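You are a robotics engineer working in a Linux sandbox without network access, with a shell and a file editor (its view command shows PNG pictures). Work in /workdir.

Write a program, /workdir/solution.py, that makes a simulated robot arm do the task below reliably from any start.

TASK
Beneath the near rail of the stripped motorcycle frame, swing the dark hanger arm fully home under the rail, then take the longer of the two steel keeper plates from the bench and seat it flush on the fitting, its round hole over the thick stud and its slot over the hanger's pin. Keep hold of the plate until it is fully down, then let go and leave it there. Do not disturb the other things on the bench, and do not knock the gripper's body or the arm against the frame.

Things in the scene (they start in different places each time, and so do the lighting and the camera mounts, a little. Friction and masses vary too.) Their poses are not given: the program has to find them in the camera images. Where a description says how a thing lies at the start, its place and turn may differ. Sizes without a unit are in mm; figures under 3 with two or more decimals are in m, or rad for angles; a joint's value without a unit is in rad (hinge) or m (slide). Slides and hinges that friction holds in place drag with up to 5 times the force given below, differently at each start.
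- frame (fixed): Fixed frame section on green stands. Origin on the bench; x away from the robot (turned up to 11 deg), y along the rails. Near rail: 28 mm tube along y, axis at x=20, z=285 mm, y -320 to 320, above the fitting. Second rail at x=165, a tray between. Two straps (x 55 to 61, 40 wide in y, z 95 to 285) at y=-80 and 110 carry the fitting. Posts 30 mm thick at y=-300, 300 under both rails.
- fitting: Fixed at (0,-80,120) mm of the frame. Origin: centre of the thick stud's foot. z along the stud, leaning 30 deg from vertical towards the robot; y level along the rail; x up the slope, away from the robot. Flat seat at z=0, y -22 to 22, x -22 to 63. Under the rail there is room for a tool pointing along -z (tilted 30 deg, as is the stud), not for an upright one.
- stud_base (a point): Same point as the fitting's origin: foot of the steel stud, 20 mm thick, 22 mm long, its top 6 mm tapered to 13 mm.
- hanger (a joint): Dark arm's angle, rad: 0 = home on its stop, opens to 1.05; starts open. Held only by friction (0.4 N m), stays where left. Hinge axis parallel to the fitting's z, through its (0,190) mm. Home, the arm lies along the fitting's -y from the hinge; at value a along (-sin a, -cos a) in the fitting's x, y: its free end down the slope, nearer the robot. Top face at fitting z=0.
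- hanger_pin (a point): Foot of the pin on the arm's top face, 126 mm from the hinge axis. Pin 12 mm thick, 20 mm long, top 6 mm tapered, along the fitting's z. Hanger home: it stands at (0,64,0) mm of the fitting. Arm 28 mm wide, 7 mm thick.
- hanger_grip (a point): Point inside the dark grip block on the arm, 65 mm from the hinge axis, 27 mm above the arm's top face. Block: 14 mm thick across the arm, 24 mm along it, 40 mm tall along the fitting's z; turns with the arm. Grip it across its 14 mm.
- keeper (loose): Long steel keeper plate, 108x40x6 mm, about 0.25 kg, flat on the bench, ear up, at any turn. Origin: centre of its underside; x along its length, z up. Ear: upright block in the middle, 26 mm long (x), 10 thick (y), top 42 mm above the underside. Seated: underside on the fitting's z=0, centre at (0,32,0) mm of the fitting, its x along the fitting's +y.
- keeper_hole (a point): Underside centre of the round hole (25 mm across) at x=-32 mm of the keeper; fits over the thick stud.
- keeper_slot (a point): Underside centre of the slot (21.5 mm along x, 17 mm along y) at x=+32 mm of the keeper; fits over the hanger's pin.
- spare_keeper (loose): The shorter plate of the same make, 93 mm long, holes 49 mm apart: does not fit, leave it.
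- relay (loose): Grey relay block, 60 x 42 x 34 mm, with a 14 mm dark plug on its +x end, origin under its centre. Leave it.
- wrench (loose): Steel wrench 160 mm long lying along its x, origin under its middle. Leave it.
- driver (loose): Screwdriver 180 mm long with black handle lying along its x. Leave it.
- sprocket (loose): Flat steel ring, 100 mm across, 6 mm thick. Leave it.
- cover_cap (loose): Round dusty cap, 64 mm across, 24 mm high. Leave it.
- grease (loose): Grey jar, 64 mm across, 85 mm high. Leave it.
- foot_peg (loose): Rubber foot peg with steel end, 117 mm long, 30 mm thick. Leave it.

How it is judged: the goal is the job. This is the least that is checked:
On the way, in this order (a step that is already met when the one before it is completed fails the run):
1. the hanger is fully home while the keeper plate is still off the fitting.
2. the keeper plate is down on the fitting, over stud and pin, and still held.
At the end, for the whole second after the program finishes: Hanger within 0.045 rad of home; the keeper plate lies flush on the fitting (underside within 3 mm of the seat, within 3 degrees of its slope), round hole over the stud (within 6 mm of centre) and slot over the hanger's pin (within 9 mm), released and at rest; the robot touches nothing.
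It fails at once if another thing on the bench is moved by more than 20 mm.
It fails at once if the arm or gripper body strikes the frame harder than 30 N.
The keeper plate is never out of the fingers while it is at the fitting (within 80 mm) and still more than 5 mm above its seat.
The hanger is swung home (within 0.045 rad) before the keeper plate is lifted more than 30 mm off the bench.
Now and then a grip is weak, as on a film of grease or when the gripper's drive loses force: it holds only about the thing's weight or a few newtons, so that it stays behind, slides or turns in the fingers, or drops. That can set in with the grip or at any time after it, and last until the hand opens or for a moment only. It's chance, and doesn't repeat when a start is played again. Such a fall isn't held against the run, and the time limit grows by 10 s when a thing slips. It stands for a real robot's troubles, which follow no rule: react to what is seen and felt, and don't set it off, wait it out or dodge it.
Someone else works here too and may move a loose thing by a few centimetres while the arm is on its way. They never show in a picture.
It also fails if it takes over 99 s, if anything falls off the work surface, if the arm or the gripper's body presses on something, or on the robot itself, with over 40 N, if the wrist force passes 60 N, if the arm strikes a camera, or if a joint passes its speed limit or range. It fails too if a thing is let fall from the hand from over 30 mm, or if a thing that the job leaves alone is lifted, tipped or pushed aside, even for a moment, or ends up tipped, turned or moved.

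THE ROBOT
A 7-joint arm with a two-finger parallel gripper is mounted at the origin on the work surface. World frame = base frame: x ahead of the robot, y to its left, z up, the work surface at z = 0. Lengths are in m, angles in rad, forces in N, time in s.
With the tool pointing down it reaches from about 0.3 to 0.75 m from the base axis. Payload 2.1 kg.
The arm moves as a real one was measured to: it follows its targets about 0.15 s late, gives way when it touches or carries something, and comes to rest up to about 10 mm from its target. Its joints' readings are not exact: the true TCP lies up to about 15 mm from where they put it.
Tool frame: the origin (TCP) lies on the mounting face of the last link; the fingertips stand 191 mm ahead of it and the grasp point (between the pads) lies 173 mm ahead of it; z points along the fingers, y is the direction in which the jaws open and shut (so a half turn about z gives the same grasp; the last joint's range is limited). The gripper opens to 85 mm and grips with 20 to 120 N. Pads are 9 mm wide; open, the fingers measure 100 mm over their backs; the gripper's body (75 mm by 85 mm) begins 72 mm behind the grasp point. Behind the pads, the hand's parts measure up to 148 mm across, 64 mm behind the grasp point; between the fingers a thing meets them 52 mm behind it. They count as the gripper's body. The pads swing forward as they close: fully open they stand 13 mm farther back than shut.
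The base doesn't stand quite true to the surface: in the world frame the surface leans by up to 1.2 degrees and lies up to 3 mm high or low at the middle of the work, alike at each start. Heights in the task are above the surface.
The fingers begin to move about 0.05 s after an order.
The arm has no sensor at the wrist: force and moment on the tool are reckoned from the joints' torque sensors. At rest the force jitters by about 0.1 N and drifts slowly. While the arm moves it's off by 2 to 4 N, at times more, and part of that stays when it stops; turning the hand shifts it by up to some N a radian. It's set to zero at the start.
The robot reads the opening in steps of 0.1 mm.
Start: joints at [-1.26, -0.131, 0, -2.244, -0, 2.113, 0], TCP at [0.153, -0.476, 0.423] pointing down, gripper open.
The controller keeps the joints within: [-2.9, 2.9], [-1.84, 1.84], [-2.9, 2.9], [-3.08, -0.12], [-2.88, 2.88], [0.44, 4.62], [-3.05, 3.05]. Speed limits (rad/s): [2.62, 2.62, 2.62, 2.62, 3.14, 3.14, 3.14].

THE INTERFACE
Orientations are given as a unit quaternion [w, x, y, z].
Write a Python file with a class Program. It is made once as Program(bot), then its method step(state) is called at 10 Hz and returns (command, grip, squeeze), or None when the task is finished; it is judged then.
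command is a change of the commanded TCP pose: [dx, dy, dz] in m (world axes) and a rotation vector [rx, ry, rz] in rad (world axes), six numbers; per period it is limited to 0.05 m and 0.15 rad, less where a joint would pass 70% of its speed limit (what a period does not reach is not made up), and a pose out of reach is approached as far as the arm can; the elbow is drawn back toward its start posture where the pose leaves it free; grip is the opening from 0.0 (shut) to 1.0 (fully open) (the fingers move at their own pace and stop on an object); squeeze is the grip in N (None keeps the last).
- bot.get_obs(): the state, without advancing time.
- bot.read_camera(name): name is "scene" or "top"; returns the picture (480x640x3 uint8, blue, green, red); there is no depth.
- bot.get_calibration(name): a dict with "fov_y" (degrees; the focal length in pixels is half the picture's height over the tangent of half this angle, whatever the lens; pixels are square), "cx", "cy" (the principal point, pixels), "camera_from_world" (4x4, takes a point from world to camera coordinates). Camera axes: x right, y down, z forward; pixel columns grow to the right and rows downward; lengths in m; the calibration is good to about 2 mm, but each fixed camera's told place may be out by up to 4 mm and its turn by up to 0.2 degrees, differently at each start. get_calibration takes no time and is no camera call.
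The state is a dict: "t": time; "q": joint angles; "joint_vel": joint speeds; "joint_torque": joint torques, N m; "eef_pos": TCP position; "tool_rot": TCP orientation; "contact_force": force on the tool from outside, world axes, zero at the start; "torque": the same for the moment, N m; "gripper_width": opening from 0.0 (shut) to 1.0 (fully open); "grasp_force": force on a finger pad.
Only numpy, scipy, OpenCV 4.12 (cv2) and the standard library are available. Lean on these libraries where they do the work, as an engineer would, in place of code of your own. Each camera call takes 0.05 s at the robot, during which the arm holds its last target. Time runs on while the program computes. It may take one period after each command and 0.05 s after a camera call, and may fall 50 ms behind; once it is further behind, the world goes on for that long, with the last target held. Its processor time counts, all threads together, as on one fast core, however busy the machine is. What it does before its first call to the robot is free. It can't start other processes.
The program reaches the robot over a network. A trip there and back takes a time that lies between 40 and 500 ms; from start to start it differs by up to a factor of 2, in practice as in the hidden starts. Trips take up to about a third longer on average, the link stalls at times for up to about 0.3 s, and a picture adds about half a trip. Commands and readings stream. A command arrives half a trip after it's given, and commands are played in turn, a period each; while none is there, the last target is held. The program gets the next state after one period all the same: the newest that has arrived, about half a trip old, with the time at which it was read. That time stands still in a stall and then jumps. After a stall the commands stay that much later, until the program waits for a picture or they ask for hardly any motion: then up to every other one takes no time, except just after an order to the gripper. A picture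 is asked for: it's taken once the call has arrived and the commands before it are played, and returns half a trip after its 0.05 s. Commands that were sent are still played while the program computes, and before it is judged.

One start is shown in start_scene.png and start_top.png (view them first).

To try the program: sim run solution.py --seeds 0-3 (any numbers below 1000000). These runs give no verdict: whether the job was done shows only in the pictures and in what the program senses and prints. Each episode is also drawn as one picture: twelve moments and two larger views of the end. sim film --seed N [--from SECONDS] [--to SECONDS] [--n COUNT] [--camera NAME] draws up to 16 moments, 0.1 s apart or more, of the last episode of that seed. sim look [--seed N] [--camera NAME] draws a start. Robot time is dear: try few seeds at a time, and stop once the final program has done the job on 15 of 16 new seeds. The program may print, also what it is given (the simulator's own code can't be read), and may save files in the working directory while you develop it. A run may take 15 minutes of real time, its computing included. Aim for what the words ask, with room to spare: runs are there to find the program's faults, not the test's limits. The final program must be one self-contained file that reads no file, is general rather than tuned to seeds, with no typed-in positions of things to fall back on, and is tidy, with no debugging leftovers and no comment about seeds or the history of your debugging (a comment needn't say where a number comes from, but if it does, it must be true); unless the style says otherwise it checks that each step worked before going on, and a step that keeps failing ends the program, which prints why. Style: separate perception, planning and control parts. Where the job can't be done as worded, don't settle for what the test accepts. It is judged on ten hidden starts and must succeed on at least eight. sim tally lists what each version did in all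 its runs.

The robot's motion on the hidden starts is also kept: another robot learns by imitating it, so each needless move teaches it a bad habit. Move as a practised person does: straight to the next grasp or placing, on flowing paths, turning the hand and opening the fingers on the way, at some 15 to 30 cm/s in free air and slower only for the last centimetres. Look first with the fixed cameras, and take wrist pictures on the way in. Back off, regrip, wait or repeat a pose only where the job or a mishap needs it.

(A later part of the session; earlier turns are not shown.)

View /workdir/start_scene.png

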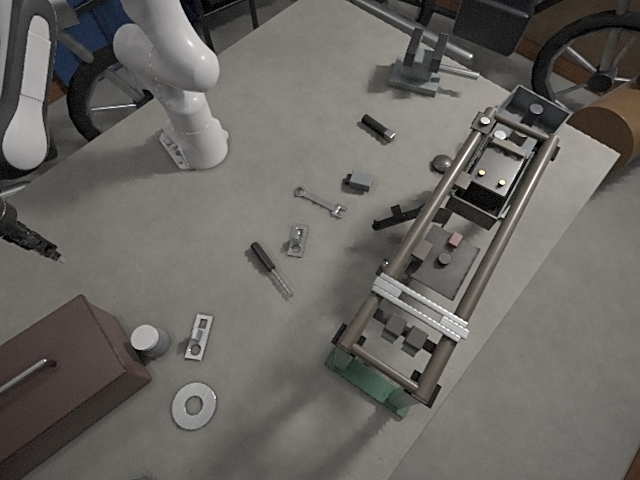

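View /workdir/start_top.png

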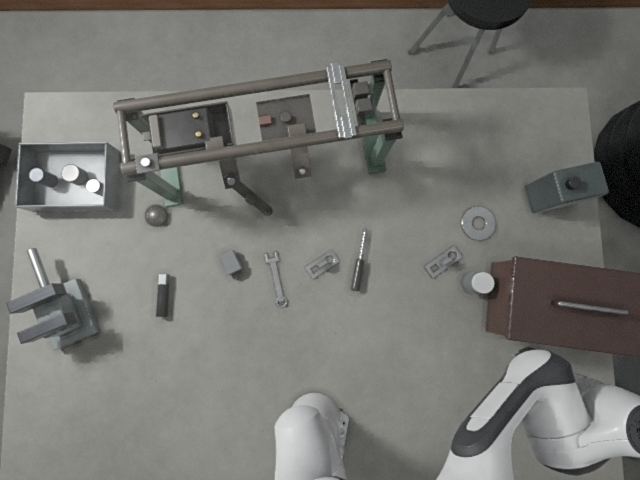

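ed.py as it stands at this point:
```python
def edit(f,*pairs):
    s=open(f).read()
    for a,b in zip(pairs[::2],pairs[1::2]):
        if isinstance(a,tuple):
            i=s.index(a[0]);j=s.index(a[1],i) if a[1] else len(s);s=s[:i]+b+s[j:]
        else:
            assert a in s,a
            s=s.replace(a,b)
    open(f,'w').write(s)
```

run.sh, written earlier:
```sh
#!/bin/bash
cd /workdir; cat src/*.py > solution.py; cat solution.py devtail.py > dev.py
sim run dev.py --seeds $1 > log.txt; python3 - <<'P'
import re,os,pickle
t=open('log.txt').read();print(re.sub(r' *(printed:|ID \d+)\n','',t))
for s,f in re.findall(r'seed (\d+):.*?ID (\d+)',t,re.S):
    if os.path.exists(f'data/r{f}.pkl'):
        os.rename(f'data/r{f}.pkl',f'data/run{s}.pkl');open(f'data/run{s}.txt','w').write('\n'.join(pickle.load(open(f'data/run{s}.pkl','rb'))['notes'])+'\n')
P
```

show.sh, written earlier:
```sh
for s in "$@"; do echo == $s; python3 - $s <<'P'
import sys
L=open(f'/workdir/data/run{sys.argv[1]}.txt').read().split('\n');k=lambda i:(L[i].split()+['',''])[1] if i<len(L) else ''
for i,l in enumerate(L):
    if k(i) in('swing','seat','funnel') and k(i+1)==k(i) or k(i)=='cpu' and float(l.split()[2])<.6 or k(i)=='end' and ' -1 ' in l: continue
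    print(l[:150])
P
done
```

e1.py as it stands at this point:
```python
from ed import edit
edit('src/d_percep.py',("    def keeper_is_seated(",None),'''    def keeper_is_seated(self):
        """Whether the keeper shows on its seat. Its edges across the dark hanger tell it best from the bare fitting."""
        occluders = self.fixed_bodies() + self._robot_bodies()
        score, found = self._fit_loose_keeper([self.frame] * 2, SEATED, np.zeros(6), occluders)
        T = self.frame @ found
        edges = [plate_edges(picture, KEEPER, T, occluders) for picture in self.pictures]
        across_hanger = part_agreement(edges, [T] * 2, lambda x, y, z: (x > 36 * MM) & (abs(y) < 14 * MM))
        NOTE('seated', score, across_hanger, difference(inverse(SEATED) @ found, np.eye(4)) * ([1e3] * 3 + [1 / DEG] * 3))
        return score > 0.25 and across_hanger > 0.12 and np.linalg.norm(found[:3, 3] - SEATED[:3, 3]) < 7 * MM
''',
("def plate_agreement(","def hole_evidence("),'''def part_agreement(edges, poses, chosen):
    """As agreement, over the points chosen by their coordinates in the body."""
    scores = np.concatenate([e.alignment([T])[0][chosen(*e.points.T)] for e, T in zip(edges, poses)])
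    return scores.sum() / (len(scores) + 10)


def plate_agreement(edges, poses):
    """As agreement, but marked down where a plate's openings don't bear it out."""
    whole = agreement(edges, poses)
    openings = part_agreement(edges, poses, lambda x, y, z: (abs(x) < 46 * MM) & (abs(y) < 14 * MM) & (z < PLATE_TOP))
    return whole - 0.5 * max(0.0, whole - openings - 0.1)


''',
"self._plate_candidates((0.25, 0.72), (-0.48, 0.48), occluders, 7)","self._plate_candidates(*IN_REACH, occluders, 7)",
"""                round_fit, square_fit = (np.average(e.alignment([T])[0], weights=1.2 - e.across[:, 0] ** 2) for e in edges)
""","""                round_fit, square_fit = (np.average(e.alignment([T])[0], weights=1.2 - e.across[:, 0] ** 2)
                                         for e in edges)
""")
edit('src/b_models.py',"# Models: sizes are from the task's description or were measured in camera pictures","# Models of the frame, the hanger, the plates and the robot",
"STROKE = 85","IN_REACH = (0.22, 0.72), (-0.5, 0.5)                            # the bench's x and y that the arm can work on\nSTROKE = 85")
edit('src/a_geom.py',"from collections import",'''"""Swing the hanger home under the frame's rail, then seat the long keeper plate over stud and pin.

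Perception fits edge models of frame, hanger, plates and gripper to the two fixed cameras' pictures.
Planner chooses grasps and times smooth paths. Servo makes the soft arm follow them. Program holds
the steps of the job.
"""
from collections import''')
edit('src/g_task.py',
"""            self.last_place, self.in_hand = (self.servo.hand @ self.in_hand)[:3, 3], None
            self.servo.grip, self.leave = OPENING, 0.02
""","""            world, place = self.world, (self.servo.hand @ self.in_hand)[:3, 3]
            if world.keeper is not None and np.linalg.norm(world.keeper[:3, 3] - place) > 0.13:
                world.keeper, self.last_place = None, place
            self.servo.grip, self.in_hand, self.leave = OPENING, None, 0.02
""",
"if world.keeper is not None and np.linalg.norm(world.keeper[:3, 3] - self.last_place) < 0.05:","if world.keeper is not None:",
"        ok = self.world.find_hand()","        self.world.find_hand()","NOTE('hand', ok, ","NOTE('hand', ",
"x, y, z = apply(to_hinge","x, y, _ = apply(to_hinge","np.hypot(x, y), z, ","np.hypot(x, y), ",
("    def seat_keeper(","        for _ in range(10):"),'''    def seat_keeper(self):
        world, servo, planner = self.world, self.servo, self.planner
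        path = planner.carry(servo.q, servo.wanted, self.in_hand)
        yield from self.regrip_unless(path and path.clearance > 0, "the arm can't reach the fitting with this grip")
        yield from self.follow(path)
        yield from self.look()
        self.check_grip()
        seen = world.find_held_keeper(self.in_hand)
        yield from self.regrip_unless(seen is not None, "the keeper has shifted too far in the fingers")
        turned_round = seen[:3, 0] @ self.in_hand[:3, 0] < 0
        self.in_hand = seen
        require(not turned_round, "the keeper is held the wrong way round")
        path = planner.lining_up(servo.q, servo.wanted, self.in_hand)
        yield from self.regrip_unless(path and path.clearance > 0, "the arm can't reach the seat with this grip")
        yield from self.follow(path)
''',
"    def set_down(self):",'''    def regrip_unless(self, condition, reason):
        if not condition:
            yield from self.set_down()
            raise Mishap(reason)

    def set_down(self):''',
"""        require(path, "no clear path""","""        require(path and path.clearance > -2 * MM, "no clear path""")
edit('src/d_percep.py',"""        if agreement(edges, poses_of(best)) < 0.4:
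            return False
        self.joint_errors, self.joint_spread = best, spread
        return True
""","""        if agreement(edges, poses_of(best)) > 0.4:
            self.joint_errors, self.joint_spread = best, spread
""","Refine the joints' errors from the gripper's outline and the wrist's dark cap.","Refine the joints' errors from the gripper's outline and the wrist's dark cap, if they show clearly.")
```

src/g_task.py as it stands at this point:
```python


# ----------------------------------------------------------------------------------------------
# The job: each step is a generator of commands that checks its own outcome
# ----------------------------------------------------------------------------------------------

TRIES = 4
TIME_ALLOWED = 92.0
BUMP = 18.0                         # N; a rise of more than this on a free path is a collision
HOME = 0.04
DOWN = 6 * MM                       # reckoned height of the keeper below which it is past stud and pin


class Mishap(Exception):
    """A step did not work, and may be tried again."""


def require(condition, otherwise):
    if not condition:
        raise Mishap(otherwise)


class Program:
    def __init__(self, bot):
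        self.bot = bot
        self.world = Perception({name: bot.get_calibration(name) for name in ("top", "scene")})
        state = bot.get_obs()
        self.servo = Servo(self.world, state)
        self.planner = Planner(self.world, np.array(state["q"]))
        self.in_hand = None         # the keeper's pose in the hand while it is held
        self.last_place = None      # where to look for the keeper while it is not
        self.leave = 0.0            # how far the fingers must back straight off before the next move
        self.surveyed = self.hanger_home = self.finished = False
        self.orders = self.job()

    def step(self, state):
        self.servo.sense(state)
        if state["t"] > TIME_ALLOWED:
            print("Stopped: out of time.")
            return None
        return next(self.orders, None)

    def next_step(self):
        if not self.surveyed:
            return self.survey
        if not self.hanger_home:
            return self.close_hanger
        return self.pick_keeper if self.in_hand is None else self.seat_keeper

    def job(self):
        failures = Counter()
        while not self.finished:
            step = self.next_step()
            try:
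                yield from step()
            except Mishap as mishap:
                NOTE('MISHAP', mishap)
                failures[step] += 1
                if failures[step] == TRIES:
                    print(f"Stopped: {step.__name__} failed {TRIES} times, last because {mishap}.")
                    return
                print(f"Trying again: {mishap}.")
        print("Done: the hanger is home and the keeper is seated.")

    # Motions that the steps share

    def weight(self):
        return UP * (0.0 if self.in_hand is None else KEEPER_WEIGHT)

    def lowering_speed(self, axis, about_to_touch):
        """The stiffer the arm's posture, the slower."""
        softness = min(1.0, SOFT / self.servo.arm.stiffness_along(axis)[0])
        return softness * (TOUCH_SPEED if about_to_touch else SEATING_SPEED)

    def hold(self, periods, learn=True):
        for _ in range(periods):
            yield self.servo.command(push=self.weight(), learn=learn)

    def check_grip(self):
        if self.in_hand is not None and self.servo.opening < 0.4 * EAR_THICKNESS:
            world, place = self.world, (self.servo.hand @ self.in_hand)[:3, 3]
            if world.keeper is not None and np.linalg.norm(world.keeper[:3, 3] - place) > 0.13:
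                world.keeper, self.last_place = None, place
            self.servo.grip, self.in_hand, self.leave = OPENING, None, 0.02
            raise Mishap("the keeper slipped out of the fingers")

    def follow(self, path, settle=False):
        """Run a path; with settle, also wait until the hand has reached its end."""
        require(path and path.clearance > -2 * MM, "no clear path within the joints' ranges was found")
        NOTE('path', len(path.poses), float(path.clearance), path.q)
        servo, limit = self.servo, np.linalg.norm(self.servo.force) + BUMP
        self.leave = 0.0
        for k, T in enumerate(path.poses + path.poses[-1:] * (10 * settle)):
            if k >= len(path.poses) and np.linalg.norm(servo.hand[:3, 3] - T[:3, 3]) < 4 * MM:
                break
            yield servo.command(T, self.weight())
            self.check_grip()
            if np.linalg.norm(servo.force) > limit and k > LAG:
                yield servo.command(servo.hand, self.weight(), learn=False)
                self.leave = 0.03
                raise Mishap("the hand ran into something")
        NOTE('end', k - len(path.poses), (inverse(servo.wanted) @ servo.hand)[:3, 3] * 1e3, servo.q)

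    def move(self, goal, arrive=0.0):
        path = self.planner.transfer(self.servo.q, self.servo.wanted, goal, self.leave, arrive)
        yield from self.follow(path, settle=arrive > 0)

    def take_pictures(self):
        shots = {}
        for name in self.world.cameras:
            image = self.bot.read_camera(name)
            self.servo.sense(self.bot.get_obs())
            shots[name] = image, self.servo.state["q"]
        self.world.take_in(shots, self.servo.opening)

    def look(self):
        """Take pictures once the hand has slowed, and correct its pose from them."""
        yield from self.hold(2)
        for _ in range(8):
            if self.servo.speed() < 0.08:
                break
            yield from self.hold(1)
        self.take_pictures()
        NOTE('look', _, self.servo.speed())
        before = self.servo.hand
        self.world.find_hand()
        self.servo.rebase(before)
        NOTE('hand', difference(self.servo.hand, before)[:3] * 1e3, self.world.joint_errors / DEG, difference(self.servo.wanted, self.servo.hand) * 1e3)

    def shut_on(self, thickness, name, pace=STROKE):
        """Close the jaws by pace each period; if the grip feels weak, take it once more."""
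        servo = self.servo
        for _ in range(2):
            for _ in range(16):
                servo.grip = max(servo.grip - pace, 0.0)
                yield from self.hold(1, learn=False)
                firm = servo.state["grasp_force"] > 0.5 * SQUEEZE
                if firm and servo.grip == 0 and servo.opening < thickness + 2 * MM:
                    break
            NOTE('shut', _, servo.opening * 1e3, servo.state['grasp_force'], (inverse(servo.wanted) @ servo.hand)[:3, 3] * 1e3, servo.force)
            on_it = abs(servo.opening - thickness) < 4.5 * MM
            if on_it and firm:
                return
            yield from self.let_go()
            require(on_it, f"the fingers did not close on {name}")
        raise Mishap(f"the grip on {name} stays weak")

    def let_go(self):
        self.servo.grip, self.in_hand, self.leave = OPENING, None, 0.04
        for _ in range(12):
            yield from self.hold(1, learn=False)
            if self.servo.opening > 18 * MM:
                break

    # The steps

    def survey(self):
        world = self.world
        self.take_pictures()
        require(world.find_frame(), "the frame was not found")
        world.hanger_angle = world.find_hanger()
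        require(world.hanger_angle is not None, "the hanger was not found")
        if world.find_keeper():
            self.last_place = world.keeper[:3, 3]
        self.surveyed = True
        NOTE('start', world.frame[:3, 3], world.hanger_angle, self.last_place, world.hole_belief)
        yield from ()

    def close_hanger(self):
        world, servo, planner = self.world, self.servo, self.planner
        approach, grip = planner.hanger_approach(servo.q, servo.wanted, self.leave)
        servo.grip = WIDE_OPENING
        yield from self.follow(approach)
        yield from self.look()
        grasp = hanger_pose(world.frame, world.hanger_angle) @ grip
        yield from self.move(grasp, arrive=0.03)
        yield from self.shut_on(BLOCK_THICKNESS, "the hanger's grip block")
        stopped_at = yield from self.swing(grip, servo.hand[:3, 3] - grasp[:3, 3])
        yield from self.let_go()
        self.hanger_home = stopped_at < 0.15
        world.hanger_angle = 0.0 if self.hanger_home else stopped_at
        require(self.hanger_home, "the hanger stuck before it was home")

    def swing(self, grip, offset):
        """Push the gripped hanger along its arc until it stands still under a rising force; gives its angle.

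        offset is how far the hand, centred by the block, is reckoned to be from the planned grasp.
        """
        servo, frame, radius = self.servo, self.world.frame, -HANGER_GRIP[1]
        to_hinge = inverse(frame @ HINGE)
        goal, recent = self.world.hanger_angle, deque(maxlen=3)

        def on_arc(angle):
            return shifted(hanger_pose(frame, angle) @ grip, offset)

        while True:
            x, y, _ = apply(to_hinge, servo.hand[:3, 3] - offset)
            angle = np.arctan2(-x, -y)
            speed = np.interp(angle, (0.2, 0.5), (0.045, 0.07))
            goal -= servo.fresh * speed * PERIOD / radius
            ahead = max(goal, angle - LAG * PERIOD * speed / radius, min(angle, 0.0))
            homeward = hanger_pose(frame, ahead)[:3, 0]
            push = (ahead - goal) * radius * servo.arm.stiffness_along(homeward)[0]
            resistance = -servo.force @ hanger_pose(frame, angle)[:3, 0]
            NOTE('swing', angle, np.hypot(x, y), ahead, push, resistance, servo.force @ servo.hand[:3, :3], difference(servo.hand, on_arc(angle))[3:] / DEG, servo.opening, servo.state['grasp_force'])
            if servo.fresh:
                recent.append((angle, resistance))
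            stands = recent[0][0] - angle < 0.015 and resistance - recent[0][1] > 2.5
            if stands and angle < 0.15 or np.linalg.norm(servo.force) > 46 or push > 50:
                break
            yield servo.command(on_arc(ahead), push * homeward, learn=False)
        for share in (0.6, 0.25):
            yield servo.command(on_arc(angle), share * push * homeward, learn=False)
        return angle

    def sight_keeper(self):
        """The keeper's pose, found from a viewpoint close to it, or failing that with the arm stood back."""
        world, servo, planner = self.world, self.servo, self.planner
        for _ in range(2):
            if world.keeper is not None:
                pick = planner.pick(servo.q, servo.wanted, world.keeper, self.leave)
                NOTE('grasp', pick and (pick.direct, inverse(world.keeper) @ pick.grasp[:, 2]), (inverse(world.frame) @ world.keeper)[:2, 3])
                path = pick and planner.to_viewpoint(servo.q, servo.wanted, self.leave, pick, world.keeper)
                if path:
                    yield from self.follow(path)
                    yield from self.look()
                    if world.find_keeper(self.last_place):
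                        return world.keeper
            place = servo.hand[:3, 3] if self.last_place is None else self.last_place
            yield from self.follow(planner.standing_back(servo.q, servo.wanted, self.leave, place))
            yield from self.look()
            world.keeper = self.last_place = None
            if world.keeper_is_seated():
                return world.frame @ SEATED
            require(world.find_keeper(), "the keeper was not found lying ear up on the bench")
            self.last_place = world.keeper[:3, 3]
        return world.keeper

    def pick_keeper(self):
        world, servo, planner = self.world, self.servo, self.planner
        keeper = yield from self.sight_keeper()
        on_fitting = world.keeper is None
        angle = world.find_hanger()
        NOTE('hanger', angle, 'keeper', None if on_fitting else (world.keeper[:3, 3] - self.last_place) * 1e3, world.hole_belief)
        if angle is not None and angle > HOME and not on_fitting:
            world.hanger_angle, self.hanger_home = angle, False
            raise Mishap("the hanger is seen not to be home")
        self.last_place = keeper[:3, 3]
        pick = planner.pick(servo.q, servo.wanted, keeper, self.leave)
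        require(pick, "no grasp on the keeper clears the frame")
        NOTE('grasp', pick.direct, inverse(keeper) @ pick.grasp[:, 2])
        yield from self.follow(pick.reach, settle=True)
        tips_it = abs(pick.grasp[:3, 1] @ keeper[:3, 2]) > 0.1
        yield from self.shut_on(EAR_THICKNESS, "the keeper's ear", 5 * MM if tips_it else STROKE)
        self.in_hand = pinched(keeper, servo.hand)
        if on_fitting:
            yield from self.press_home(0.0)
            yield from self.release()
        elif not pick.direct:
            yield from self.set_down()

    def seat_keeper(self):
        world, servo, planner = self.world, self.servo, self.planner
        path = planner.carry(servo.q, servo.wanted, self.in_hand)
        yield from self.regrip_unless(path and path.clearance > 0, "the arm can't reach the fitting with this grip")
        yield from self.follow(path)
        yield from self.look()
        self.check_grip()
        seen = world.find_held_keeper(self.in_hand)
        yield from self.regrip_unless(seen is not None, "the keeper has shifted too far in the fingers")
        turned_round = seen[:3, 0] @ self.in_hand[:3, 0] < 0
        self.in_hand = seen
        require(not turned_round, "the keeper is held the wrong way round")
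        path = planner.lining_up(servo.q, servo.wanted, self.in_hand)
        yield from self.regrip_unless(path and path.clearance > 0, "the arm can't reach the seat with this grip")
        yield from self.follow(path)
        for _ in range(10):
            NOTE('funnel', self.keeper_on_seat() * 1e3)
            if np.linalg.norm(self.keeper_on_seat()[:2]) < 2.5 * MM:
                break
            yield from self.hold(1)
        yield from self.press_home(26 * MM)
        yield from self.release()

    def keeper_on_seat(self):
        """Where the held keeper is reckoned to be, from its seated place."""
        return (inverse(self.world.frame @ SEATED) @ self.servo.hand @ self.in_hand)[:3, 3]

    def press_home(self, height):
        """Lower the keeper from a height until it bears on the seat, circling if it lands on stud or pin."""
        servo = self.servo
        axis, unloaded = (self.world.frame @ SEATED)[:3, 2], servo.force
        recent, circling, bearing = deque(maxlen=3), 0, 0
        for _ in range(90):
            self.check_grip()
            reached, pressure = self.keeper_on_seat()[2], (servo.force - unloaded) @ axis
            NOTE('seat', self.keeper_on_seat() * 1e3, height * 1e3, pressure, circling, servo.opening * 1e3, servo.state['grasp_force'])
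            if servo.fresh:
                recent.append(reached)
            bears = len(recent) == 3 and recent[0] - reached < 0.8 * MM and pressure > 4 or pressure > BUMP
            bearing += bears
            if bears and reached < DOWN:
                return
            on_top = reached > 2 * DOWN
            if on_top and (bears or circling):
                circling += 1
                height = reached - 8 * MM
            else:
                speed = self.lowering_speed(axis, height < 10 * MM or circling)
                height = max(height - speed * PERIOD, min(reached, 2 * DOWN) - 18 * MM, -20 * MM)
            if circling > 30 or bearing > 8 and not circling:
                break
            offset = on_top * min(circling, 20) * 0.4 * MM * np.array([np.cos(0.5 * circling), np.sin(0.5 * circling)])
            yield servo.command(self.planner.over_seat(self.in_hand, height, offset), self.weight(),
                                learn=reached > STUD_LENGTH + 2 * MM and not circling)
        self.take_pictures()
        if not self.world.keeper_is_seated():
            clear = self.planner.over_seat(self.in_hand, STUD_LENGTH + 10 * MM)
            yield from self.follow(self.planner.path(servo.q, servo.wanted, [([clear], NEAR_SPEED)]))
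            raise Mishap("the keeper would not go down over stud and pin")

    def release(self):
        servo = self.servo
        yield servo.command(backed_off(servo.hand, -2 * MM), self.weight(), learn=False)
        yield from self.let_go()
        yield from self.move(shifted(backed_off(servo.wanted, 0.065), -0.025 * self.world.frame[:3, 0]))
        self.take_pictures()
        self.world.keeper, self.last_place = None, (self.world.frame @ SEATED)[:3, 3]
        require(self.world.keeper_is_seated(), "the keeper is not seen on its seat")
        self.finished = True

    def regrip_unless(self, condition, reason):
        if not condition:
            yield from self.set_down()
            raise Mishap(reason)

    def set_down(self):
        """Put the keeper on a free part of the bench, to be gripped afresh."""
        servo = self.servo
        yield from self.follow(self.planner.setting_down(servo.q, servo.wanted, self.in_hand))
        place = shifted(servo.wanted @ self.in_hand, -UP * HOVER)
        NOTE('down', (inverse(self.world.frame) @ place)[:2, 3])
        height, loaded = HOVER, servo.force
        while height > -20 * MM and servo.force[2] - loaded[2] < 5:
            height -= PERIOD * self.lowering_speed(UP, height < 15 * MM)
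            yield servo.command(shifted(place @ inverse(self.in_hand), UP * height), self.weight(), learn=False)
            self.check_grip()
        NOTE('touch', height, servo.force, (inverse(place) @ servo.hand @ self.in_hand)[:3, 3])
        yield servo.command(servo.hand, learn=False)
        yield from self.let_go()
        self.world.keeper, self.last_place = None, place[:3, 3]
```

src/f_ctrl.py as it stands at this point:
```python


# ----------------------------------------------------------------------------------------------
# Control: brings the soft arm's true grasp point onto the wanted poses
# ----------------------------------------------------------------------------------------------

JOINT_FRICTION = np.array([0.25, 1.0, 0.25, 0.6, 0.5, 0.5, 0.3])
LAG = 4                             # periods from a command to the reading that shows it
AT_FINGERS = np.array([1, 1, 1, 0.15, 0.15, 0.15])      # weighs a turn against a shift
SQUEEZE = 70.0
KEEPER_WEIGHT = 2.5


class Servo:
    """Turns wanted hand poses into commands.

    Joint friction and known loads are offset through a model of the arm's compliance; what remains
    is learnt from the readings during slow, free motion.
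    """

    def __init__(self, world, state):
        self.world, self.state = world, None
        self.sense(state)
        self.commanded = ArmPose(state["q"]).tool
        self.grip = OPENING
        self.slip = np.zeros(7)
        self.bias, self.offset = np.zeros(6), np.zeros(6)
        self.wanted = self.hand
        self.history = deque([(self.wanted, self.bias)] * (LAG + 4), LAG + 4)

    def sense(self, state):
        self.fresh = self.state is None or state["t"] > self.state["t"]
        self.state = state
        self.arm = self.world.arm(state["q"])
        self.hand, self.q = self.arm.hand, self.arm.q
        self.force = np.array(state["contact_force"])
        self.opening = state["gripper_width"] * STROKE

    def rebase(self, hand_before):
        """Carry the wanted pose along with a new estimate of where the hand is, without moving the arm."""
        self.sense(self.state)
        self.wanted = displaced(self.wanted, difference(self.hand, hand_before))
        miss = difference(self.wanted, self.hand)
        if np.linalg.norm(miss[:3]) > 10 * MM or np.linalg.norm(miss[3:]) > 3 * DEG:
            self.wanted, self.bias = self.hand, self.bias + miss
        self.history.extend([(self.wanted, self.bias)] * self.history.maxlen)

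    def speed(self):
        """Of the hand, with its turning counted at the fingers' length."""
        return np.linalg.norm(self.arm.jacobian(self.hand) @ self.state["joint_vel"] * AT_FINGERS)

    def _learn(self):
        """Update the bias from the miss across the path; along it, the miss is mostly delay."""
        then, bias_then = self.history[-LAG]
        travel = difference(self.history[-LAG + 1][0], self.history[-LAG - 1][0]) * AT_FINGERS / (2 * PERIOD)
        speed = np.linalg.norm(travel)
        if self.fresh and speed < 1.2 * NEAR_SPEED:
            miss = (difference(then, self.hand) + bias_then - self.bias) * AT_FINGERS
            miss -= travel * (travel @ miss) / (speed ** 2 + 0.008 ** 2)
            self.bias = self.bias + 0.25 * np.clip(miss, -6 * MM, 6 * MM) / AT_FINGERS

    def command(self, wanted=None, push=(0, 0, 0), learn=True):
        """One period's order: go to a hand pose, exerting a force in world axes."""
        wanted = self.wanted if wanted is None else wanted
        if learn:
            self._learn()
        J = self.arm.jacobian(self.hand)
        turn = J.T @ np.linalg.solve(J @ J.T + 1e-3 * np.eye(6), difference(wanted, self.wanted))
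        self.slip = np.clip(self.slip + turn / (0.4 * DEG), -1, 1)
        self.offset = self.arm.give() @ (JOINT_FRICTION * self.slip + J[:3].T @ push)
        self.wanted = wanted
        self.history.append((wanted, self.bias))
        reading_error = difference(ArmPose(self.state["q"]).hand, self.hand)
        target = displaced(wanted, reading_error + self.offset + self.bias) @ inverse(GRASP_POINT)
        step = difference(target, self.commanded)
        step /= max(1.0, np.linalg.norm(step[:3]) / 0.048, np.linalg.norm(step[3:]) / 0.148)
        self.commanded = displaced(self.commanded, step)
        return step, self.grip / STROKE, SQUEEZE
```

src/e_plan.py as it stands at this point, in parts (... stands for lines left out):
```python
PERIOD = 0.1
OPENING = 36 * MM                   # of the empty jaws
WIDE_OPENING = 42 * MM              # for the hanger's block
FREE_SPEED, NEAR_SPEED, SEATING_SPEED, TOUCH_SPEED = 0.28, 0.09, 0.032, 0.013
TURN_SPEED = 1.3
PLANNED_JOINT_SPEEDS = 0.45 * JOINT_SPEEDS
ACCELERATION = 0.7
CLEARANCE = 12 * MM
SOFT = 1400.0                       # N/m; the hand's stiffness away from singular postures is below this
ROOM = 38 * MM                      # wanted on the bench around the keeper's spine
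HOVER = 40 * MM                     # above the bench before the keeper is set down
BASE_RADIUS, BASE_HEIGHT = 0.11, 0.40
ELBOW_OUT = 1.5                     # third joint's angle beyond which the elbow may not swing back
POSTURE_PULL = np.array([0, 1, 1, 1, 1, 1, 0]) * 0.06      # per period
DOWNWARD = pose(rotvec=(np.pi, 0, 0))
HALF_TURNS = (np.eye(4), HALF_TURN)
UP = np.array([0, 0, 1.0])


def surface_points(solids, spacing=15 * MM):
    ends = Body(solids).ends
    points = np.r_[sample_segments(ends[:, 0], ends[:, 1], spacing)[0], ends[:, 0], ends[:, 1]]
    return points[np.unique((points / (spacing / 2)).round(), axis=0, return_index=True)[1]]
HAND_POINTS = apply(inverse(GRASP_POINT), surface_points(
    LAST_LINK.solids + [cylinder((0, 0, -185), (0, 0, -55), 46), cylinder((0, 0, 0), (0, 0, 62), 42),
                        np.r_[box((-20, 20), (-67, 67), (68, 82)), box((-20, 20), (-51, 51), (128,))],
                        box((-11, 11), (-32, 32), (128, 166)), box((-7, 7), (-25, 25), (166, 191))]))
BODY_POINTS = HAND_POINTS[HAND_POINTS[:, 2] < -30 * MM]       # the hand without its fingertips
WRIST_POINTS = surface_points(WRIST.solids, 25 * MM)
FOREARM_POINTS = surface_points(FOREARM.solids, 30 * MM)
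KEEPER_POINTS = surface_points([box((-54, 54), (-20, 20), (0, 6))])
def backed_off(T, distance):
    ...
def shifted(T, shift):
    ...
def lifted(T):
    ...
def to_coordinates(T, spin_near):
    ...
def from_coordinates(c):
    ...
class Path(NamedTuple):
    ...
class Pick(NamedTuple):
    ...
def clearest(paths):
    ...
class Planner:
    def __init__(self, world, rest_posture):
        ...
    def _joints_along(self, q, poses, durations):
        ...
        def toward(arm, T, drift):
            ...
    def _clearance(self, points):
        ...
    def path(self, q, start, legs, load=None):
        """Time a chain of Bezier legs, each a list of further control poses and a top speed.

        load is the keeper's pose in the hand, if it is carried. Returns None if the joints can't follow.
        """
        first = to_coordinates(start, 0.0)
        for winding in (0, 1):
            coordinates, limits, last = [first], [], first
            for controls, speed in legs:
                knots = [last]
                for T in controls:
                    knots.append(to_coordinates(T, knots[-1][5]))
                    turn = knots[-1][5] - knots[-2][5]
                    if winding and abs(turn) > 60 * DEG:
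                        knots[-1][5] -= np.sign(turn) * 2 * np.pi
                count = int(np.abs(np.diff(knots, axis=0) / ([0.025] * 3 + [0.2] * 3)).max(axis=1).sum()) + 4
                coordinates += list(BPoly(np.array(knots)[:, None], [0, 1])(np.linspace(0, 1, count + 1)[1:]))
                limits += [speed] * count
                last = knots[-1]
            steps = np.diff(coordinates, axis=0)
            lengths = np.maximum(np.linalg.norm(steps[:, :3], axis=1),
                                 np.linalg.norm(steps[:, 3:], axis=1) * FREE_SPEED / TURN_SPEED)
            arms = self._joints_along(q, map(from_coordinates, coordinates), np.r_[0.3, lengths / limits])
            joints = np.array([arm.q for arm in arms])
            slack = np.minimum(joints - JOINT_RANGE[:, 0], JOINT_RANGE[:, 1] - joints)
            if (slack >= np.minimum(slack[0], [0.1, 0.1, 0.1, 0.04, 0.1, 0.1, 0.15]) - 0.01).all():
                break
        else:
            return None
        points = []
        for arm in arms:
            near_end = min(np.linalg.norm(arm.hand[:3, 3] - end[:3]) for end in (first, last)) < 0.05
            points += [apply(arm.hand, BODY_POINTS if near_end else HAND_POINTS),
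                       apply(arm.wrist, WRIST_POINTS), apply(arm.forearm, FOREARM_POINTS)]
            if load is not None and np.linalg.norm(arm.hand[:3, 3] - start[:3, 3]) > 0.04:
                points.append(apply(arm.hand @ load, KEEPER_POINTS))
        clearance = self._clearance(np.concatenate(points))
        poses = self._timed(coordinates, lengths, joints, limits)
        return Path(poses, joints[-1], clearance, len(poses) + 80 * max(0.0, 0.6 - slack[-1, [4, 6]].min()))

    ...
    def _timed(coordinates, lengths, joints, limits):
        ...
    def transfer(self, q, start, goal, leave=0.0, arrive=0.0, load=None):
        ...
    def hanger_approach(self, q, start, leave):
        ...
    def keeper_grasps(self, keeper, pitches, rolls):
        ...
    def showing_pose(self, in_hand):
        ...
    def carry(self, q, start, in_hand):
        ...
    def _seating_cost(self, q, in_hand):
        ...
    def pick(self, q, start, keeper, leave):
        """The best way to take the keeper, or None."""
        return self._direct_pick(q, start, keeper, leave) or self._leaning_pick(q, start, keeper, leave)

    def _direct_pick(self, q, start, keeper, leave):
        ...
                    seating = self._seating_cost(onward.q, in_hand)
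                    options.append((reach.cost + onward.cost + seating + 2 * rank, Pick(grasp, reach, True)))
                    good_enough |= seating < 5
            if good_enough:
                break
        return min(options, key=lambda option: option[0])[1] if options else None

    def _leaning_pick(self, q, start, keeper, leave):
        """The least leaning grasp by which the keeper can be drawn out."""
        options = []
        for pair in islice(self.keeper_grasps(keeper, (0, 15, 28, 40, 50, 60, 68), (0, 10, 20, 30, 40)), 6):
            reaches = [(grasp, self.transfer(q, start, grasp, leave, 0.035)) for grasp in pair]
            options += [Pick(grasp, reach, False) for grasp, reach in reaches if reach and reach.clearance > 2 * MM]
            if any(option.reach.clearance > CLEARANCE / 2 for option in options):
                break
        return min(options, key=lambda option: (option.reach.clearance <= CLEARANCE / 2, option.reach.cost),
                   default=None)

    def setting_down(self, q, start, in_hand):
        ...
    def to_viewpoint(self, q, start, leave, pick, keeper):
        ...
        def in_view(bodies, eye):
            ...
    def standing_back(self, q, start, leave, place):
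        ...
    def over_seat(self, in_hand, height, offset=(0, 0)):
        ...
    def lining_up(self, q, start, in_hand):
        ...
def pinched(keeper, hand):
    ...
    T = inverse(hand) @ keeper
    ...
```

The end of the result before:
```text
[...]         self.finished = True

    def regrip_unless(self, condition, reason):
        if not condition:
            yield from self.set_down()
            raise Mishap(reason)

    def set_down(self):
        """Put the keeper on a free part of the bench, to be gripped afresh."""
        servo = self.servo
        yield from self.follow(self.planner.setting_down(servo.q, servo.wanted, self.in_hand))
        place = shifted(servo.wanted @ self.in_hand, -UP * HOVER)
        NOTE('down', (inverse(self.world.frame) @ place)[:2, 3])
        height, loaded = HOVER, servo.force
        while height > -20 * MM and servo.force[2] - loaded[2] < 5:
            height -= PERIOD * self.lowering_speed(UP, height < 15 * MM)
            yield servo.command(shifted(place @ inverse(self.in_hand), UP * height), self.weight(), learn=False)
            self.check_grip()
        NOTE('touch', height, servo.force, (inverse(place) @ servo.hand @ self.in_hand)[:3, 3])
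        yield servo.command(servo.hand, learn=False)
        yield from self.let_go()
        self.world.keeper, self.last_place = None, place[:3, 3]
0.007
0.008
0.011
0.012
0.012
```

```bash
cd /workdir && cat > e1.py <<'E'
from ed import edit
edit('src/g_task.py',("    def press_home(","    def release("),'''    def press_home(self, height):
        """Lower the keeper from a height onto the seat, feeling for the way if it lands on stud or pin."""
        servo = self.servo
        unloaded = servo.force
        if (yield from self.lower(height, (0, 0), unloaded)):
            return
        self.take_pictures()
        if self.world.keeper_is_seated():
            return
        if self.keeper_on_seat()[2] > 2 * DOWN and (yield from self.circle()):
            *offset, height = self.keeper_on_seat()
            if (yield from self.lower(height - 4 * MM, offset, unloaded)):
                return
        clear = self.planner.over_seat(self.in_hand, STUD_LENGTH + 10 * MM)
        yield from self.follow(self.planner.path(servo.q, servo.wanted, [([clear], NEAR_SPEED)]))
        raise Mishap("the keeper would not go down over stud and pin")

    def lower(self, height, offset, unloaded):
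        """Go down the stud's axis until the keeper bears on something; true if that is the seat."""
        servo, axis = self.servo, (self.world.frame @ SEATED)[:3, 2]
        recent = deque(maxlen=3)
        while height > -22 * MM:
            self.check_grip()
            reached, pressure = self.keeper_on_seat()[2], (servo.force - unloaded) @ axis
            NOTE('seat', self.keeper_on_seat() * 1e3, height * 1e3, pressure, servo.opening * 1e3, servo.state['grasp_force'])
            if servo.fresh:
                recent.append(reached)
                height -= PERIOD * self.lowering_speed(axis, height < 10 * MM)
            stands = len(recent) == 3 and recent[0] - reached < 0.8 * MM
            if pressure > (4 if stands and reached < DOWN else 9 if stands else BUMP):
                return abs(reached) < DOWN
            yield servo.command(self.planner.over_seat(self.in_hand, height, offset), self.weight(),
                                learn=reached > STUD_LENGTH + 2 * MM)
        return False

    def circle(self):
        """Slide the keeper round in a widening spiral under a light load; true once it sinks."""
        servo, axis = self.servo, (self.world.frame @ SEATED)[:3, 2]
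        top = self.keeper_on_seat()[2]
        for k in range(45):
            self.check_grip()
            NOTE('circle', self.keeper_on_seat() * 1e3, servo.force @ (self.world.frame @ SEATED)[:3, :3])
            if self.keeper_on_seat()[2] < top - 3 * MM:
                return True
            offset = min(k, 25) * 0.5 * MM * np.array([np.cos(0.35 * k), np.sin(0.35 * k)])
            yield servo.command(self.planner.over_seat(self.in_hand, top, offset), self.weight() - 5 * axis, learn=False)
        return False

''')
edit('src/f_ctrl.py',"AT_FINGERS = np.array([1, 1, 1, 0.15, 0.15, 0.15])      # weighs a turn against a shift\n","")
edit('src/e_plan.py',"UP = np.array","AT_FINGERS = np.array([1, 1, 1, 0.15, 0.15, 0.15])      # weighs a turn against a shift\nUP = np.array",
"        for arm in arms:\n            near_end","        for arm in arms:\n            if arm is not arms[-1] and np.linalg.norm(difference(arm.hand, start) * AT_FINGERS) < CLEARANCE:\n                continue\n            near_end")
E
python3 e1.py; cp devtail.py /tmp/devtail.py; cat >> devtail.py <<'E'
_fh=Perception.find_held_keeper;_ks=Perception.keeper_is_seated;_n=[0,0]
def _f(s,e):
    T=_fh(s,e);_n[0]+=1
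    mode=0 if abs(s.frame[0,3]-0.694)<.01 else 1
    if mode==0 and _n[0]==1: return T@pose((0.002,0.0085,0))
    if mode==1 and _n[0]==1: return None
    return T
def _k(s):
    r=_ks(s)
    if r and abs(s.frame[0,3]-0.694)>.01 and not _n[1]: _n[1]=1;return False
    return r
Perception.find_held_keeper=_f;Perception.keeper_is_seated=_k
E
./run.sh 21,22; cp /tmp/devtail.py devtail.py; sed -n '/held/,$p' data/run21.txt | cut -c1-130; ./show.sh 22
```

```text
seed 21: ran (21.88 s, 1.73 s of it while the program computed)
  peaks (forces smoothed over 0.04 s; joint_speed as a share of its limit): {'wrist_N': 28.82, 'joint_speed': 0.33}
    Done: the hanger is home and the keeper is seated.
seed 22: ran (45.1 s, 3.12 s of it while the program computed)
  peaks (forces smoothed over 0.04 s; joint_speed as a share of its limit): {'wrist_N': 34.76, 'joint_speed': 0.46}
    Trying again: the keeper has shifted too far in the fingers.
    Trying again: the keeper is not seen on its seat.
    Done: the hanger is home and the keeper is seated.
seed 21 drawn, picture: /workdir/pics/film_73_21.png
seed 22 drawn, picture: /workdir/pics/film_73_22.png
2 run

15.92 held 0.659
15.92 held 0.659 1.082 1.000 [-3.518  1.034  0.584  0.869 -0.503 -0.256]
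15.92 path 10 0.015 [ 0.048  0.227 -0.148 -2.259 -0.018  3.021  1.651]
15.92 cpu 0.135
17.05 end -1 [-0.353  3.854 -4.964] [ 0.067  0.21  -0.163 -2.271  0.014  3.004  1.627]
17.05 funnel [ 0.564  4.289 30.992]
17.15 funnel [ 0.263  3.214 28.536]
17.25 funnel [ 0.161  1.875 27.038]
17.25 seat [ 0.161  1.875 27.038] 26.000 0.000 7.469 70.474
17.35 seat [ 0.08   0.886 26.   ] 22.800 -0.928 7.469 70.470
17.44 seat [-0.004  0.329 25.64 ] 19.600 -1.483 7.469 70.472
17.55 seat [-0.099  0.233 24.97 ] 16.400 -0.402 7.469 70.479
17.65 seat [-0.19   0.697 22.844] 13.200 -0.084 7.469 70.477
17.75 seat [-0.059  0.515 20.815] 10.000 9.948 7.469 71.928
17.85 seat [-0.027  0.181 20.886] 8.700 6.999 7.915 56.853
17.95 seat [-0.01   0.158 20.389] 7.400 8.631 8.138 51.912
18.05 seat [ 0.035  0.142 18.963] 6.100 8.855 8.249 51.631
18.15 seat [ 0.072  0.109 17.127] 4.800 9.185 8.361 51.606
18.24 seat [ 0.111 -0.003 15.776] 3.500 17.412 8.472 53.958
18.35 seat [ 0.114 -0.211 15.82 ] 2.200 14.270 8.584 51.695
18.45 seat [ 0.115 -0.195 15.797] 0.900 15.172 8.584 51.644
18.84 seated 0.381 0.461 [-1.272 -1.321 -1.655 -0.25  -0.084 -0.19 ]
19.29 path 8 0.016 [ 0.052  0.004 -0.157 -2.416 -0.123  2.956  1.721]
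20.10 end -1 [  0.554 -26.509  20.992] [ 0.027  0.099 -0.132 -2.325 -0.094  2.985  1.702]
20.49 seated 0.512 0.417 [ 0.701  1.816  1.53   0.559 -0.677  0.321]
== 22
0.37 start [ 0.645  0.036 -0.002] 0.688 [ 0.467 -0.126 -0.003] 0.882
0.37 cpu 0.973
5.11 hand [-4.911  1.542  1.839] [ 0.124 -0.92   0.244 -0.716  0.453 -0.183 -0.166] [ -0.195  -2.956   2.966 -19.272   0.126  11.439]
6.28 end 3 [-1.936 -0.785 -0.505] [-0.133  0.23   0.342 -2.246 -0.757  2.615 -0.048]
6.80 shut 4 12.039 68.727 [ 1.858  5.974 -0.535] [ 2.42  -4.354  0.539]
8.70 swing -0.013 0.064 -0.013 32.558 26.094 [ -1.221 -26.077  -3.81 ] [ 0.269 -0.285 -0.938] 0.012 70.554
9.21 grasp (True, array([ 0., -0., -1.,  0.])) [-0.186 -0.153]
11.73 hand [-1.545  1.695 -2.076] [ 0.107 -0.759  0.414 -0.805  0.472 -0.269 -0.098] [-1.44   0.461  1.551 11.552 13.436 -8.441]
11.73 hanger 0.007 keeper [-0.125  0.573  0.004] 1.000
11.73 grasp True [ 0. -0. -1.  0.]
13.22 end 3 [-0.848 -3.06  -0.213] [-0.126  0.249 -0.128 -2.45   0.078  2.681 -1.186]
13.61 shut 3 7.580 70.395 [ 0.788  1.078 -1.349] [ 1.515  0.199 -0.785]
16.73 hand [-0.866  0.779 -1.332] [ 0.137 -0.705  0.447 -0.845  0.542 -0.387 -0.158] [  1.482   1.101   2.866  -1.054 -14.494  -8.885]
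16.73 held 0.564
16.73 held 0.564 0.816 1.000 [0.845 1.648 2.339 0.574 1.023 0.873]
18.12 down [-0.12 -0.02]
20.71 touch -0.009 [-0.627  0.612  1.376] [ 0.  0. -0.]
21.23 MISHAP the keeper has shifted too far in the fingers
23.53 hand [ 0.243 -0.276  0.754] [ 0.252 -0.729  0.258 -0.747  0.675 -0.489 -0.233] [ -5.204  -1.441   0.486 -10.496  16.024  10.447]
23.53 seated 0.234 -0.025 [ 0.834  0.909  2.918 -0.053  0.634  1.095]
23.53 grasp (True, array([ 0., -0., -1.,  0.])) [-0.123 -0.018]
26.09 hand [0.418 0.596 0.082] [ 0.233 -0.707  0.326 -0.721  0.762 -0.434 -0.181] [ 4.183  1.079  0.074 11.337 -5.382 -5.433]
26.09 hanger 0.007 keeper [-0.361  0.41   0.003] 1.000
26.09 grasp True [-0. -0. -1.  0.]
27.73 end 3 [-0.712  2.012 -0.779] [-0.06   0.324  0.075 -2.32  -0.024  2.638  1.558]
28.13 shut 3 7.580 71.339 [-0.521 -0.693 -1.336] [-1.02   0.236  0.209]
30.09 hand [-0.248 -0.089 -0.477] [ 0.198 -0.677  0.338 -0.699  0.796 -0.534 -0.106] [-1.156  1.788  3.864 -0.273 -7.698 -6.888]
30.09 held 0.574
30.09 held 0.574 0.390 1.000 [-2.098  1.494  2.822  0.267 -0.528 -0.137]
32.99 seat [ 0.143 -0.18   1.86 ] -5.600 4.511 7.580 71.476
34.62 seated 0.494 0.484 [ 1.558  1.973 -0.078  0.675 -0.706  0.599]
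34.62 MISHAP the keeper is not seen on its seat
36.72 hand [-0.277  2.274  0.151] [ 0.264 -0.679  0.567 -0.693  0.785 -0.403 -0.142] [-1.447  3.453 -4.099  7.614 23.822 -1.973]
36.72 seated 0.434 0.425 [ 0.76   1.386  1.801  0.436 -0.434 -0.337]
36.72 hanger 0.004 keeper None 1.000
36.72 grasp True [ 0.259 -0.168 -0.951  0.   ]
40.18 end 9 [ 1.524 -0.208  4.331] [ 0.104  0.218 -0.141 -2.257  1.61   2.796 -0.088]
40.98 shut 7 7.803 68.551 [ 1.548 -1.236  2.664] [-4.111  1.     0.061]
41.87 seat [ 0.698 -5.043 -0.941] -11.700 6.062 7.803 69.747
43.67 seated 0.561 0.502 [ 2.622  2.086  0.531  0.763 -0.863  0.758]
```

```bash
cd /workdir && cat > e1.py <<'E'
from ed import edit
edit('src/g_task.py',"""        self.take_pictures()
        if self.world.keeper_is_seated():
            return
        if self.keeper_on_seat()[2] > 2 * DOWN and (yield from self.circle()):
            *offset, height = self.keeper_on_seat()
            if (yield from self.lower(height - 4 * MM, offset, unloaded)):
                return
        clear = self.planner.over_seat(self.in_hand, STUD_LENGTH + 10 * MM)
""","""        for _ in range(2):
            if not (yield from self.circle()):
                break
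            *offset, height = self.keeper_on_seat()
            if (yield from self.lower(height - 4 * MM, offset, unloaded)):
                return
        height = min(max(self.keeper_on_seat()[2], 0) + STUD_LENGTH + 8 * MM, 50 * MM)
        clear = self.planner.over_seat(self.in_hand, height)
""","return abs(reached) < DOWN","return reached < DOWN","DOWN = 6 * MM ","DOWN = 7 * MM ",
"        pick = planner.pick(servo.q, servo.wanted, keeper, self.leave)\n","        pick = (planner.nearest_upright_pick if on_fitting else planner.pick)(servo.q, servo.wanted, keeper, self.leave)\n")
edit('src/e_plan.py',"_leaning_pick","nearest_upright_pick","The least leaning grasp by which the keeper can be drawn out.","The least leaning grasp that can be reached, whether or not it suits the carry to the fitting.")
E
python3 e1.py; cat >> devtail.py <<'E'
_fh=Perception.find_held_keeper;_n=[0,0]
def _f(s,e):
    T=_fh(s,e);_n[0]+=1
    if _n[0]>1: return T
    return T@pose((0.002,0.0085,0) if abs(s.frame[0,3]-0.694)<.01 else (-0.006,-0.007,0))
Perception.find_held_keeper=_f
E
./run.sh 21,23; cp /tmp/devtail.py devtail.py; for s in 21 23; do sed -n '/funnel/,$p' data/run$s.txt | cut -c1-100; done
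```

```text
seed 21: ran (26.03 s, 1.67 s of it while the program computed)
  peaks (forces smoothed over 0.04 s; joint_speed as a share of its limit): {'wrist_N': 28.82, 'joint_speed': 0.33}
    Done: the hanger is home and the keeper is seated.
seed 23: ran (25.87 s, 1.65 s of it while the program computed)
  peaks (forces smoothed over 0.04 s; joint_speed as a share of its limit): {'wrist_N': 28.32, 'joint_speed': 0.43}; upsets: ['keeper was moved 27 mm at 3.7 s']
    Done: the hanger is home and the keeper is seated.
seed 21 drawn, picture: /workdir/pics/film_75_21.png
seed 23 drawn, picture: /workdir/pics/film_75_23.png
2 run

17.05 funnel [ 0.431  4.226 31.042]
17.15 funnel [ 0.272  3.159 28.572]
17.25 funnel [ 0.239  1.829 27.063]
17.25 seat [ 0.239  1.829 27.063] 26.000 0.000 7.469 70.433
17.35 seat [ 0.227  0.847 26.031] 22.800 -0.893 7.469 70.433
17.44 seat [ 0.244  0.292 25.679] 19.600 -1.454 7.469 70.431
17.55 seat [ 0.323  0.213 25.005] 16.400 -0.419 7.469 70.417
17.65 seat [ 0.367  0.691 22.867] 13.200 -0.110 7.469 70.407
17.75 seat [ 0.462  0.401 20.945] 10.000 10.590 7.469 71.900
17.85 seat [ 0.376 -0.038 21.057] 8.700 11.044 7.469 71.809
17.95 seat [ 0.4   -0.036 21.031] 7.400 11.897 7.469 71.929
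17.95 circle [ 0.4   -0.036 21.031] [0.402 2.714 9.839]
18.05 circle [ 0.429 -0.039 20.963] [ 0.563  2.283 11.252]
18.15 circle [ 0.441 -0.042 20.897] [ 0.256  2.675 12.472]
18.24 circle [ 0.406 -0.157 21.201] [-0.625  1.884  7.275]
18.35 circle [ 0.394 -0.005 21.373] [-0.772  1.14   5.511]
18.45 circle [ 0.389  0.014 21.367] [-0.827  0.922  5.569]
18.55 circle [ 0.385  0.085 21.343] [-0.699  0.514  5.531]
18.65 circle [ 0.383  0.16  21.327] [-0.363  0.12   5.953]
18.75 circle [ 0.379  0.24  21.34 ] [-0.159 -0.45   5.461]
18.85 circle [ 0.248  0.237 21.372] [ 0.843 -0.422  5.718]
18.95 circle [ 0.183  0.217 21.39 ] [ 1.3   -0.173  6.041]
19.04 circle [-0.038  0.162 21.43 ] [ 1.412 -0.375  5.48 ]
19.15 circle [-0.849  0.013 21.492] [2.017 0.516 5.037]
19.25 circle [-1.667 -0.704 21.669] [1.435 0.913 3.209]
19.35 circle [-2.569 -1.715 21.942] [ 0.517 -0.053 -0.906]
19.45 circle [-2.731 -2.862 21.876] [0.631 0.245 1.371]
19.55 circle [-2.571 -4.606 21.909] [-0.194  0.437  1.136]
19.65 circle [-1.66  -6.081 21.913] [-1.139  0.421  1.261]
19.75 circle [ 0.72  -6.907 21.894] [-0.918 -0.875  1.619]
19.85 circle [ 3.867 -6.768 21.912] [-1.189 -1.179  1.076]
19.95 circle [ 6.327 -6.056 21.773] [-1.124 -0.787  1.814]
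20.04 circle [ 7.175 -4.985 21.491] [-1.507 -1.671  5.36 ]
20.15 circle [ 7.289 -4.499 21.388] [-0.669 -2.417  6.501]
20.25 circle [ 7.27  -2.563 21.37 ] [-0.146 -2.095  5.964]
20.35 circle [ 6.93   0.732 21.255] [ 0.511 -1.739  5.162]
20.45 circle [ 4.868  4.623 20.682] [ 1.233 -1.388 -1.548]
20.55 circle [ 0.02  11.917 18.258] [ 0.721  0.016 -3.097]
20.65 circle [-2.799 10.925 18.342] [ 4.077 -1.244 -0.385]
20.75 circle [-3.598  9.571 18.661] [ 4.06   0.528 -0.58 ]
20.84 circle [-4.182  7.267 19.309] [ 5.359  1.257 -0.051]
20.95 circle [-4.231  5.706 19.867] [5.237 2.574 0.153]
21.04 circle [-4.019  4.618 20.087] [5.967 4.556 1.112]
21.14 circle [-3.347  3.352 19.97 ] [5.587 5.308 2.367]
21.24 circle [-2.58   2.7   19.754] [3.676 5.735 1.535]
21.35 circle [-0.798  1.759 19.333] [1.266 7.405 1.79 ]
21.45 circle [ 0.816  1.588 18.758] [-0.592  7.723  2.297]
21.54 circle [ 2.076  1.957 18.363] [-1.507  5.719  0.586]
21.65 circle [ 3.704  2.368 18.142] [-2.908  4.247  0.929]
21.73 circle [ 4.33   3.053 18.002] [-3.269  2.899  0.663]
21.73 seat [ 4.33   3.053 18.002] 14.002 2.721 7.469 70.758
21.85 seat [ 5.317  4.34  17.535] 10.802 2.923 7.469 70.782
21.94 seat [ 5.469  5.671 16.944] 7.602 1.014 7.469 70.656
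22.05 seat [ 4.807  6.326 16.116] 6.302 0.295 7.469 70.557
22.14 seat [ 3.124  5.618 13.664] 5.002 -0.327 7.469 70.404
22.25 seat [2.621 5.251 9.124] 3.702 -0.817 7.469 70.404
22.35 seat [3.08  5.458 5.724] 2.402 -1.118 7.469 70.418
22.45 seat [3.304 5.566 3.91 ] 1.102 -1.447 7.469 70.412
22.55 seat [3.206 5.516 3.109] -0.198 -0.711 7.469 70.414
22.64 seat [3.116 5.469 2.539] -1.498 -0.130 7.469 70.414
22.75 seat [3.095 5.46  1.55 ] -2.798 0.804 7.469 70.413
22.85 seat [3.133 5.482 0.287] -4.098 0.295 7.469 70.412
22.94 seat [ 3.109  5.367 -0.185] -5.398 6.880 7.469 71.241
23.03 seat [ 3.108  5.369 -0.186] -6.698 6.987 7.469 71.248
23.44 path 8 0.016 [-0.023  0.045 -0.078 -2.413 -0.093  2.989  1.696]
24.24 end -1 [  0.338 -26.665  25.943] [-0.036  0.153 -0.065 -2.312 -0.051  3.02   1.659]
24.62 seated 0.500 0.390 [ 1.942  1.758  1.271  0.548 -0.614  0.213]
17.18 funnel [-1.905  0.887 30.609]
17.18 seat [-1.905  0.887 30.609] 26.000 0.000 7.580 70.036
17.27 seat [-1.185  0.476 29.532] 22.800 -0.771 7.580 70.053
17.38 seat [-0.584  0.26  28.279] 19.600 -0.927 7.580 70.053
17.48 seat [-0.355  0.203 26.556] 16.400 -0.603 7.580 70.055
17.58 seat [-0.411  0.275 24.194] 13.200 -0.838 7.580 70.055
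17.68 seat [ 0.041 -0.352 22.334] 10.000 12.112 7.692 71.831
17.77 seat [ 0.012 -1.614 22.525] 8.700 7.031 7.580 70.763
17.86 seat [ 0.177 -2.15  22.232] 7.400 11.584 7.692 71.683
17.86 circle [ 0.177 -2.15  22.232] [-0.97  10.57  11.399]
17.86 circle [ 0.177 -2.15  22.232] [-0.97  10.57  11.399]
18.08 circle [ 0.162 -3.315 21.996] [-0.242 11.525 17.109]
18.18 circle [ 0.172 -3.626 21.967] [ 0.181 10.871 15.145]
18.27 circle [ 0.325 -4.009 22.3  ] [-0.594  9.2    8.42 ]
18.38 circle [ 0.198 -3.405 22.705] [-1.724  7.347  4.617]
18.48 circle [ 0.495 -3.097 22.65 ] [-2.094  7.585  6.26 ]
18.58 circle [ 0.612 -2.817 22.676] [-1.404  7.101  6.063]
18.67 circle [ 0.655 -2.531 22.688] [-1.134  6.641  5.496]
18.77 circle [ 0.636 -2.2   22.71 ] [-0.738  6.293  5.439]
18.88 circle [ 0.53  -1.853 22.724] [0.043 6.184 5.554]
18.97 circle [ 0.392 -1.627 22.725] [1.176 7.134 6.211]
19.08 circle [-0.35  -1.513 22.691] [1.858 7.917 7.192]
19.18 circle [-1.402 -2.027 22.682] [0.653 7.746 7.461]
19.27 circle [-2.242 -2.857 22.684] [0.806 7.474 7.47 ]
19.38 circle [-2.975 -3.565 22.686] [1.01  7.974 4.623]
19.46 circle [-3.319 -4.034 22.709] [-1.184  7.454 -0.774]
19.58 circle [-3.095 -5.065 22.152] [-1.892  7.145 -0.942]
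19.68 circle [-2.357 -6.416 21.611] [-2.443  6.06  -0.487]
19.78 circle [-1.94  -6.959 21.328] [-4.091  6.369 -0.01 ]
19.88 circle [-1.696 -6.776 21.309] [-5.162  5.774  0.57 ]
19.98 circle [-1.277 -6.226 21.324] [-7.799  3.472  1.414]
20.08 circle [-1.162 -5.599 21.37 ] [-8.324  3.036  2.582]
20.18 circle [-1.292 -4.864 21.636] [-7.191  2.272  2.244]
20.27 circle [ 1.042 -2.111 22.244] [-1.77   6.185  7.054]
20.38 circle [ 3.576  3.355 22.369] [-0.927  6.041  7.555]
20.48 circle [ 3.627  5.989 22.547] [0.055 5.39  7.319]
20.58 circle [ 2.217  7.007 22.636] [1.992 7.592 8.28 ]
20.66 circle [ 0.136  7.341 22.71 ] [1.036 8.206 8.313]
20.78 circle [-4.647  5.995 22.877] [1.813 9.199 9.764]
20.88 circle [-8.198  2.962 22.935] [1.144 8.329 9.603]
20.97 circle [-10.502   0.353  23.027] [0.89  8.455 8.943]
21.07 circle [-11.623  -3.043  23.349] [-1.207  7.62   1.742]
21.18 circle [-11.017  -5.908  22.353] [-0.219  7.971 -0.368]
21.28 circle [-7.891 -8.755 20.136] [-1.328  7.911 -0.84 ]
21.38 circle [ -3.655 -10.783  18.67 ] [-3.836  8.319  2.63 ]
21.38 seat [ -3.655 -10.783  18.67 ] 14.670 2.815 7.580 70.437
21.48 seat [ -3.54  -10.231  18.142] 11.470 0.889 7.580 70.221
21.57 seat [-3.011 -9.68  18.077] 8.270 1.588 7.580 70.374
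21.68 seat [-2.714 -8.952 18.106] 6.970 2.875 7.580 70.534
21.77 seat [-4.487 -9.575 17.608] 5.670 0.025 7.580 70.127
21.88 seat [ -6.326 -10.657  14.383] 4.370 -1.094 7.580 70.008
21.98 seat [ -6.835 -10.806   9.591] 3.070 -0.950 7.580 70.017
22.08 seat [ -5.958 -10.848   6.284] 1.770 -1.284 7.580 70.021
22.15 seat [ -5.736 -10.739   4.882] 0.470 -0.121 7.580 70.023
22.27 seat [ -5.802 -10.87    3.644] -0.830 -0.161 7.580 70.025
22.37 seat [ -5.852 -10.922   2.969] -2.130 -0.775 7.580 70.025
22.48 seat [ -5.929 -10.901   2.208] -3.430 3.944 7.580 70.512
22.57 seat [ -5.921 -10.882   2.217] -4.730 3.295 7.580 70.435
22.68 seat [ -5.956 -10.887   2.131] -6.030 5.150 7.580 70.643
23.18 path 8 0.015 [ 0.028 -0.246 -0.063 -2.738 -0.499  3.005 -1.   ]
23.98 end -1 [ 1.486 29.996 40.813] [ 0.005 -0.061 -0.071 -2.609 -0.577  3.09  -0.939]
24.47 seated 0.478 0.416 [ 1.992  1.359  1.974  0.332 -0.075  0.035]
```

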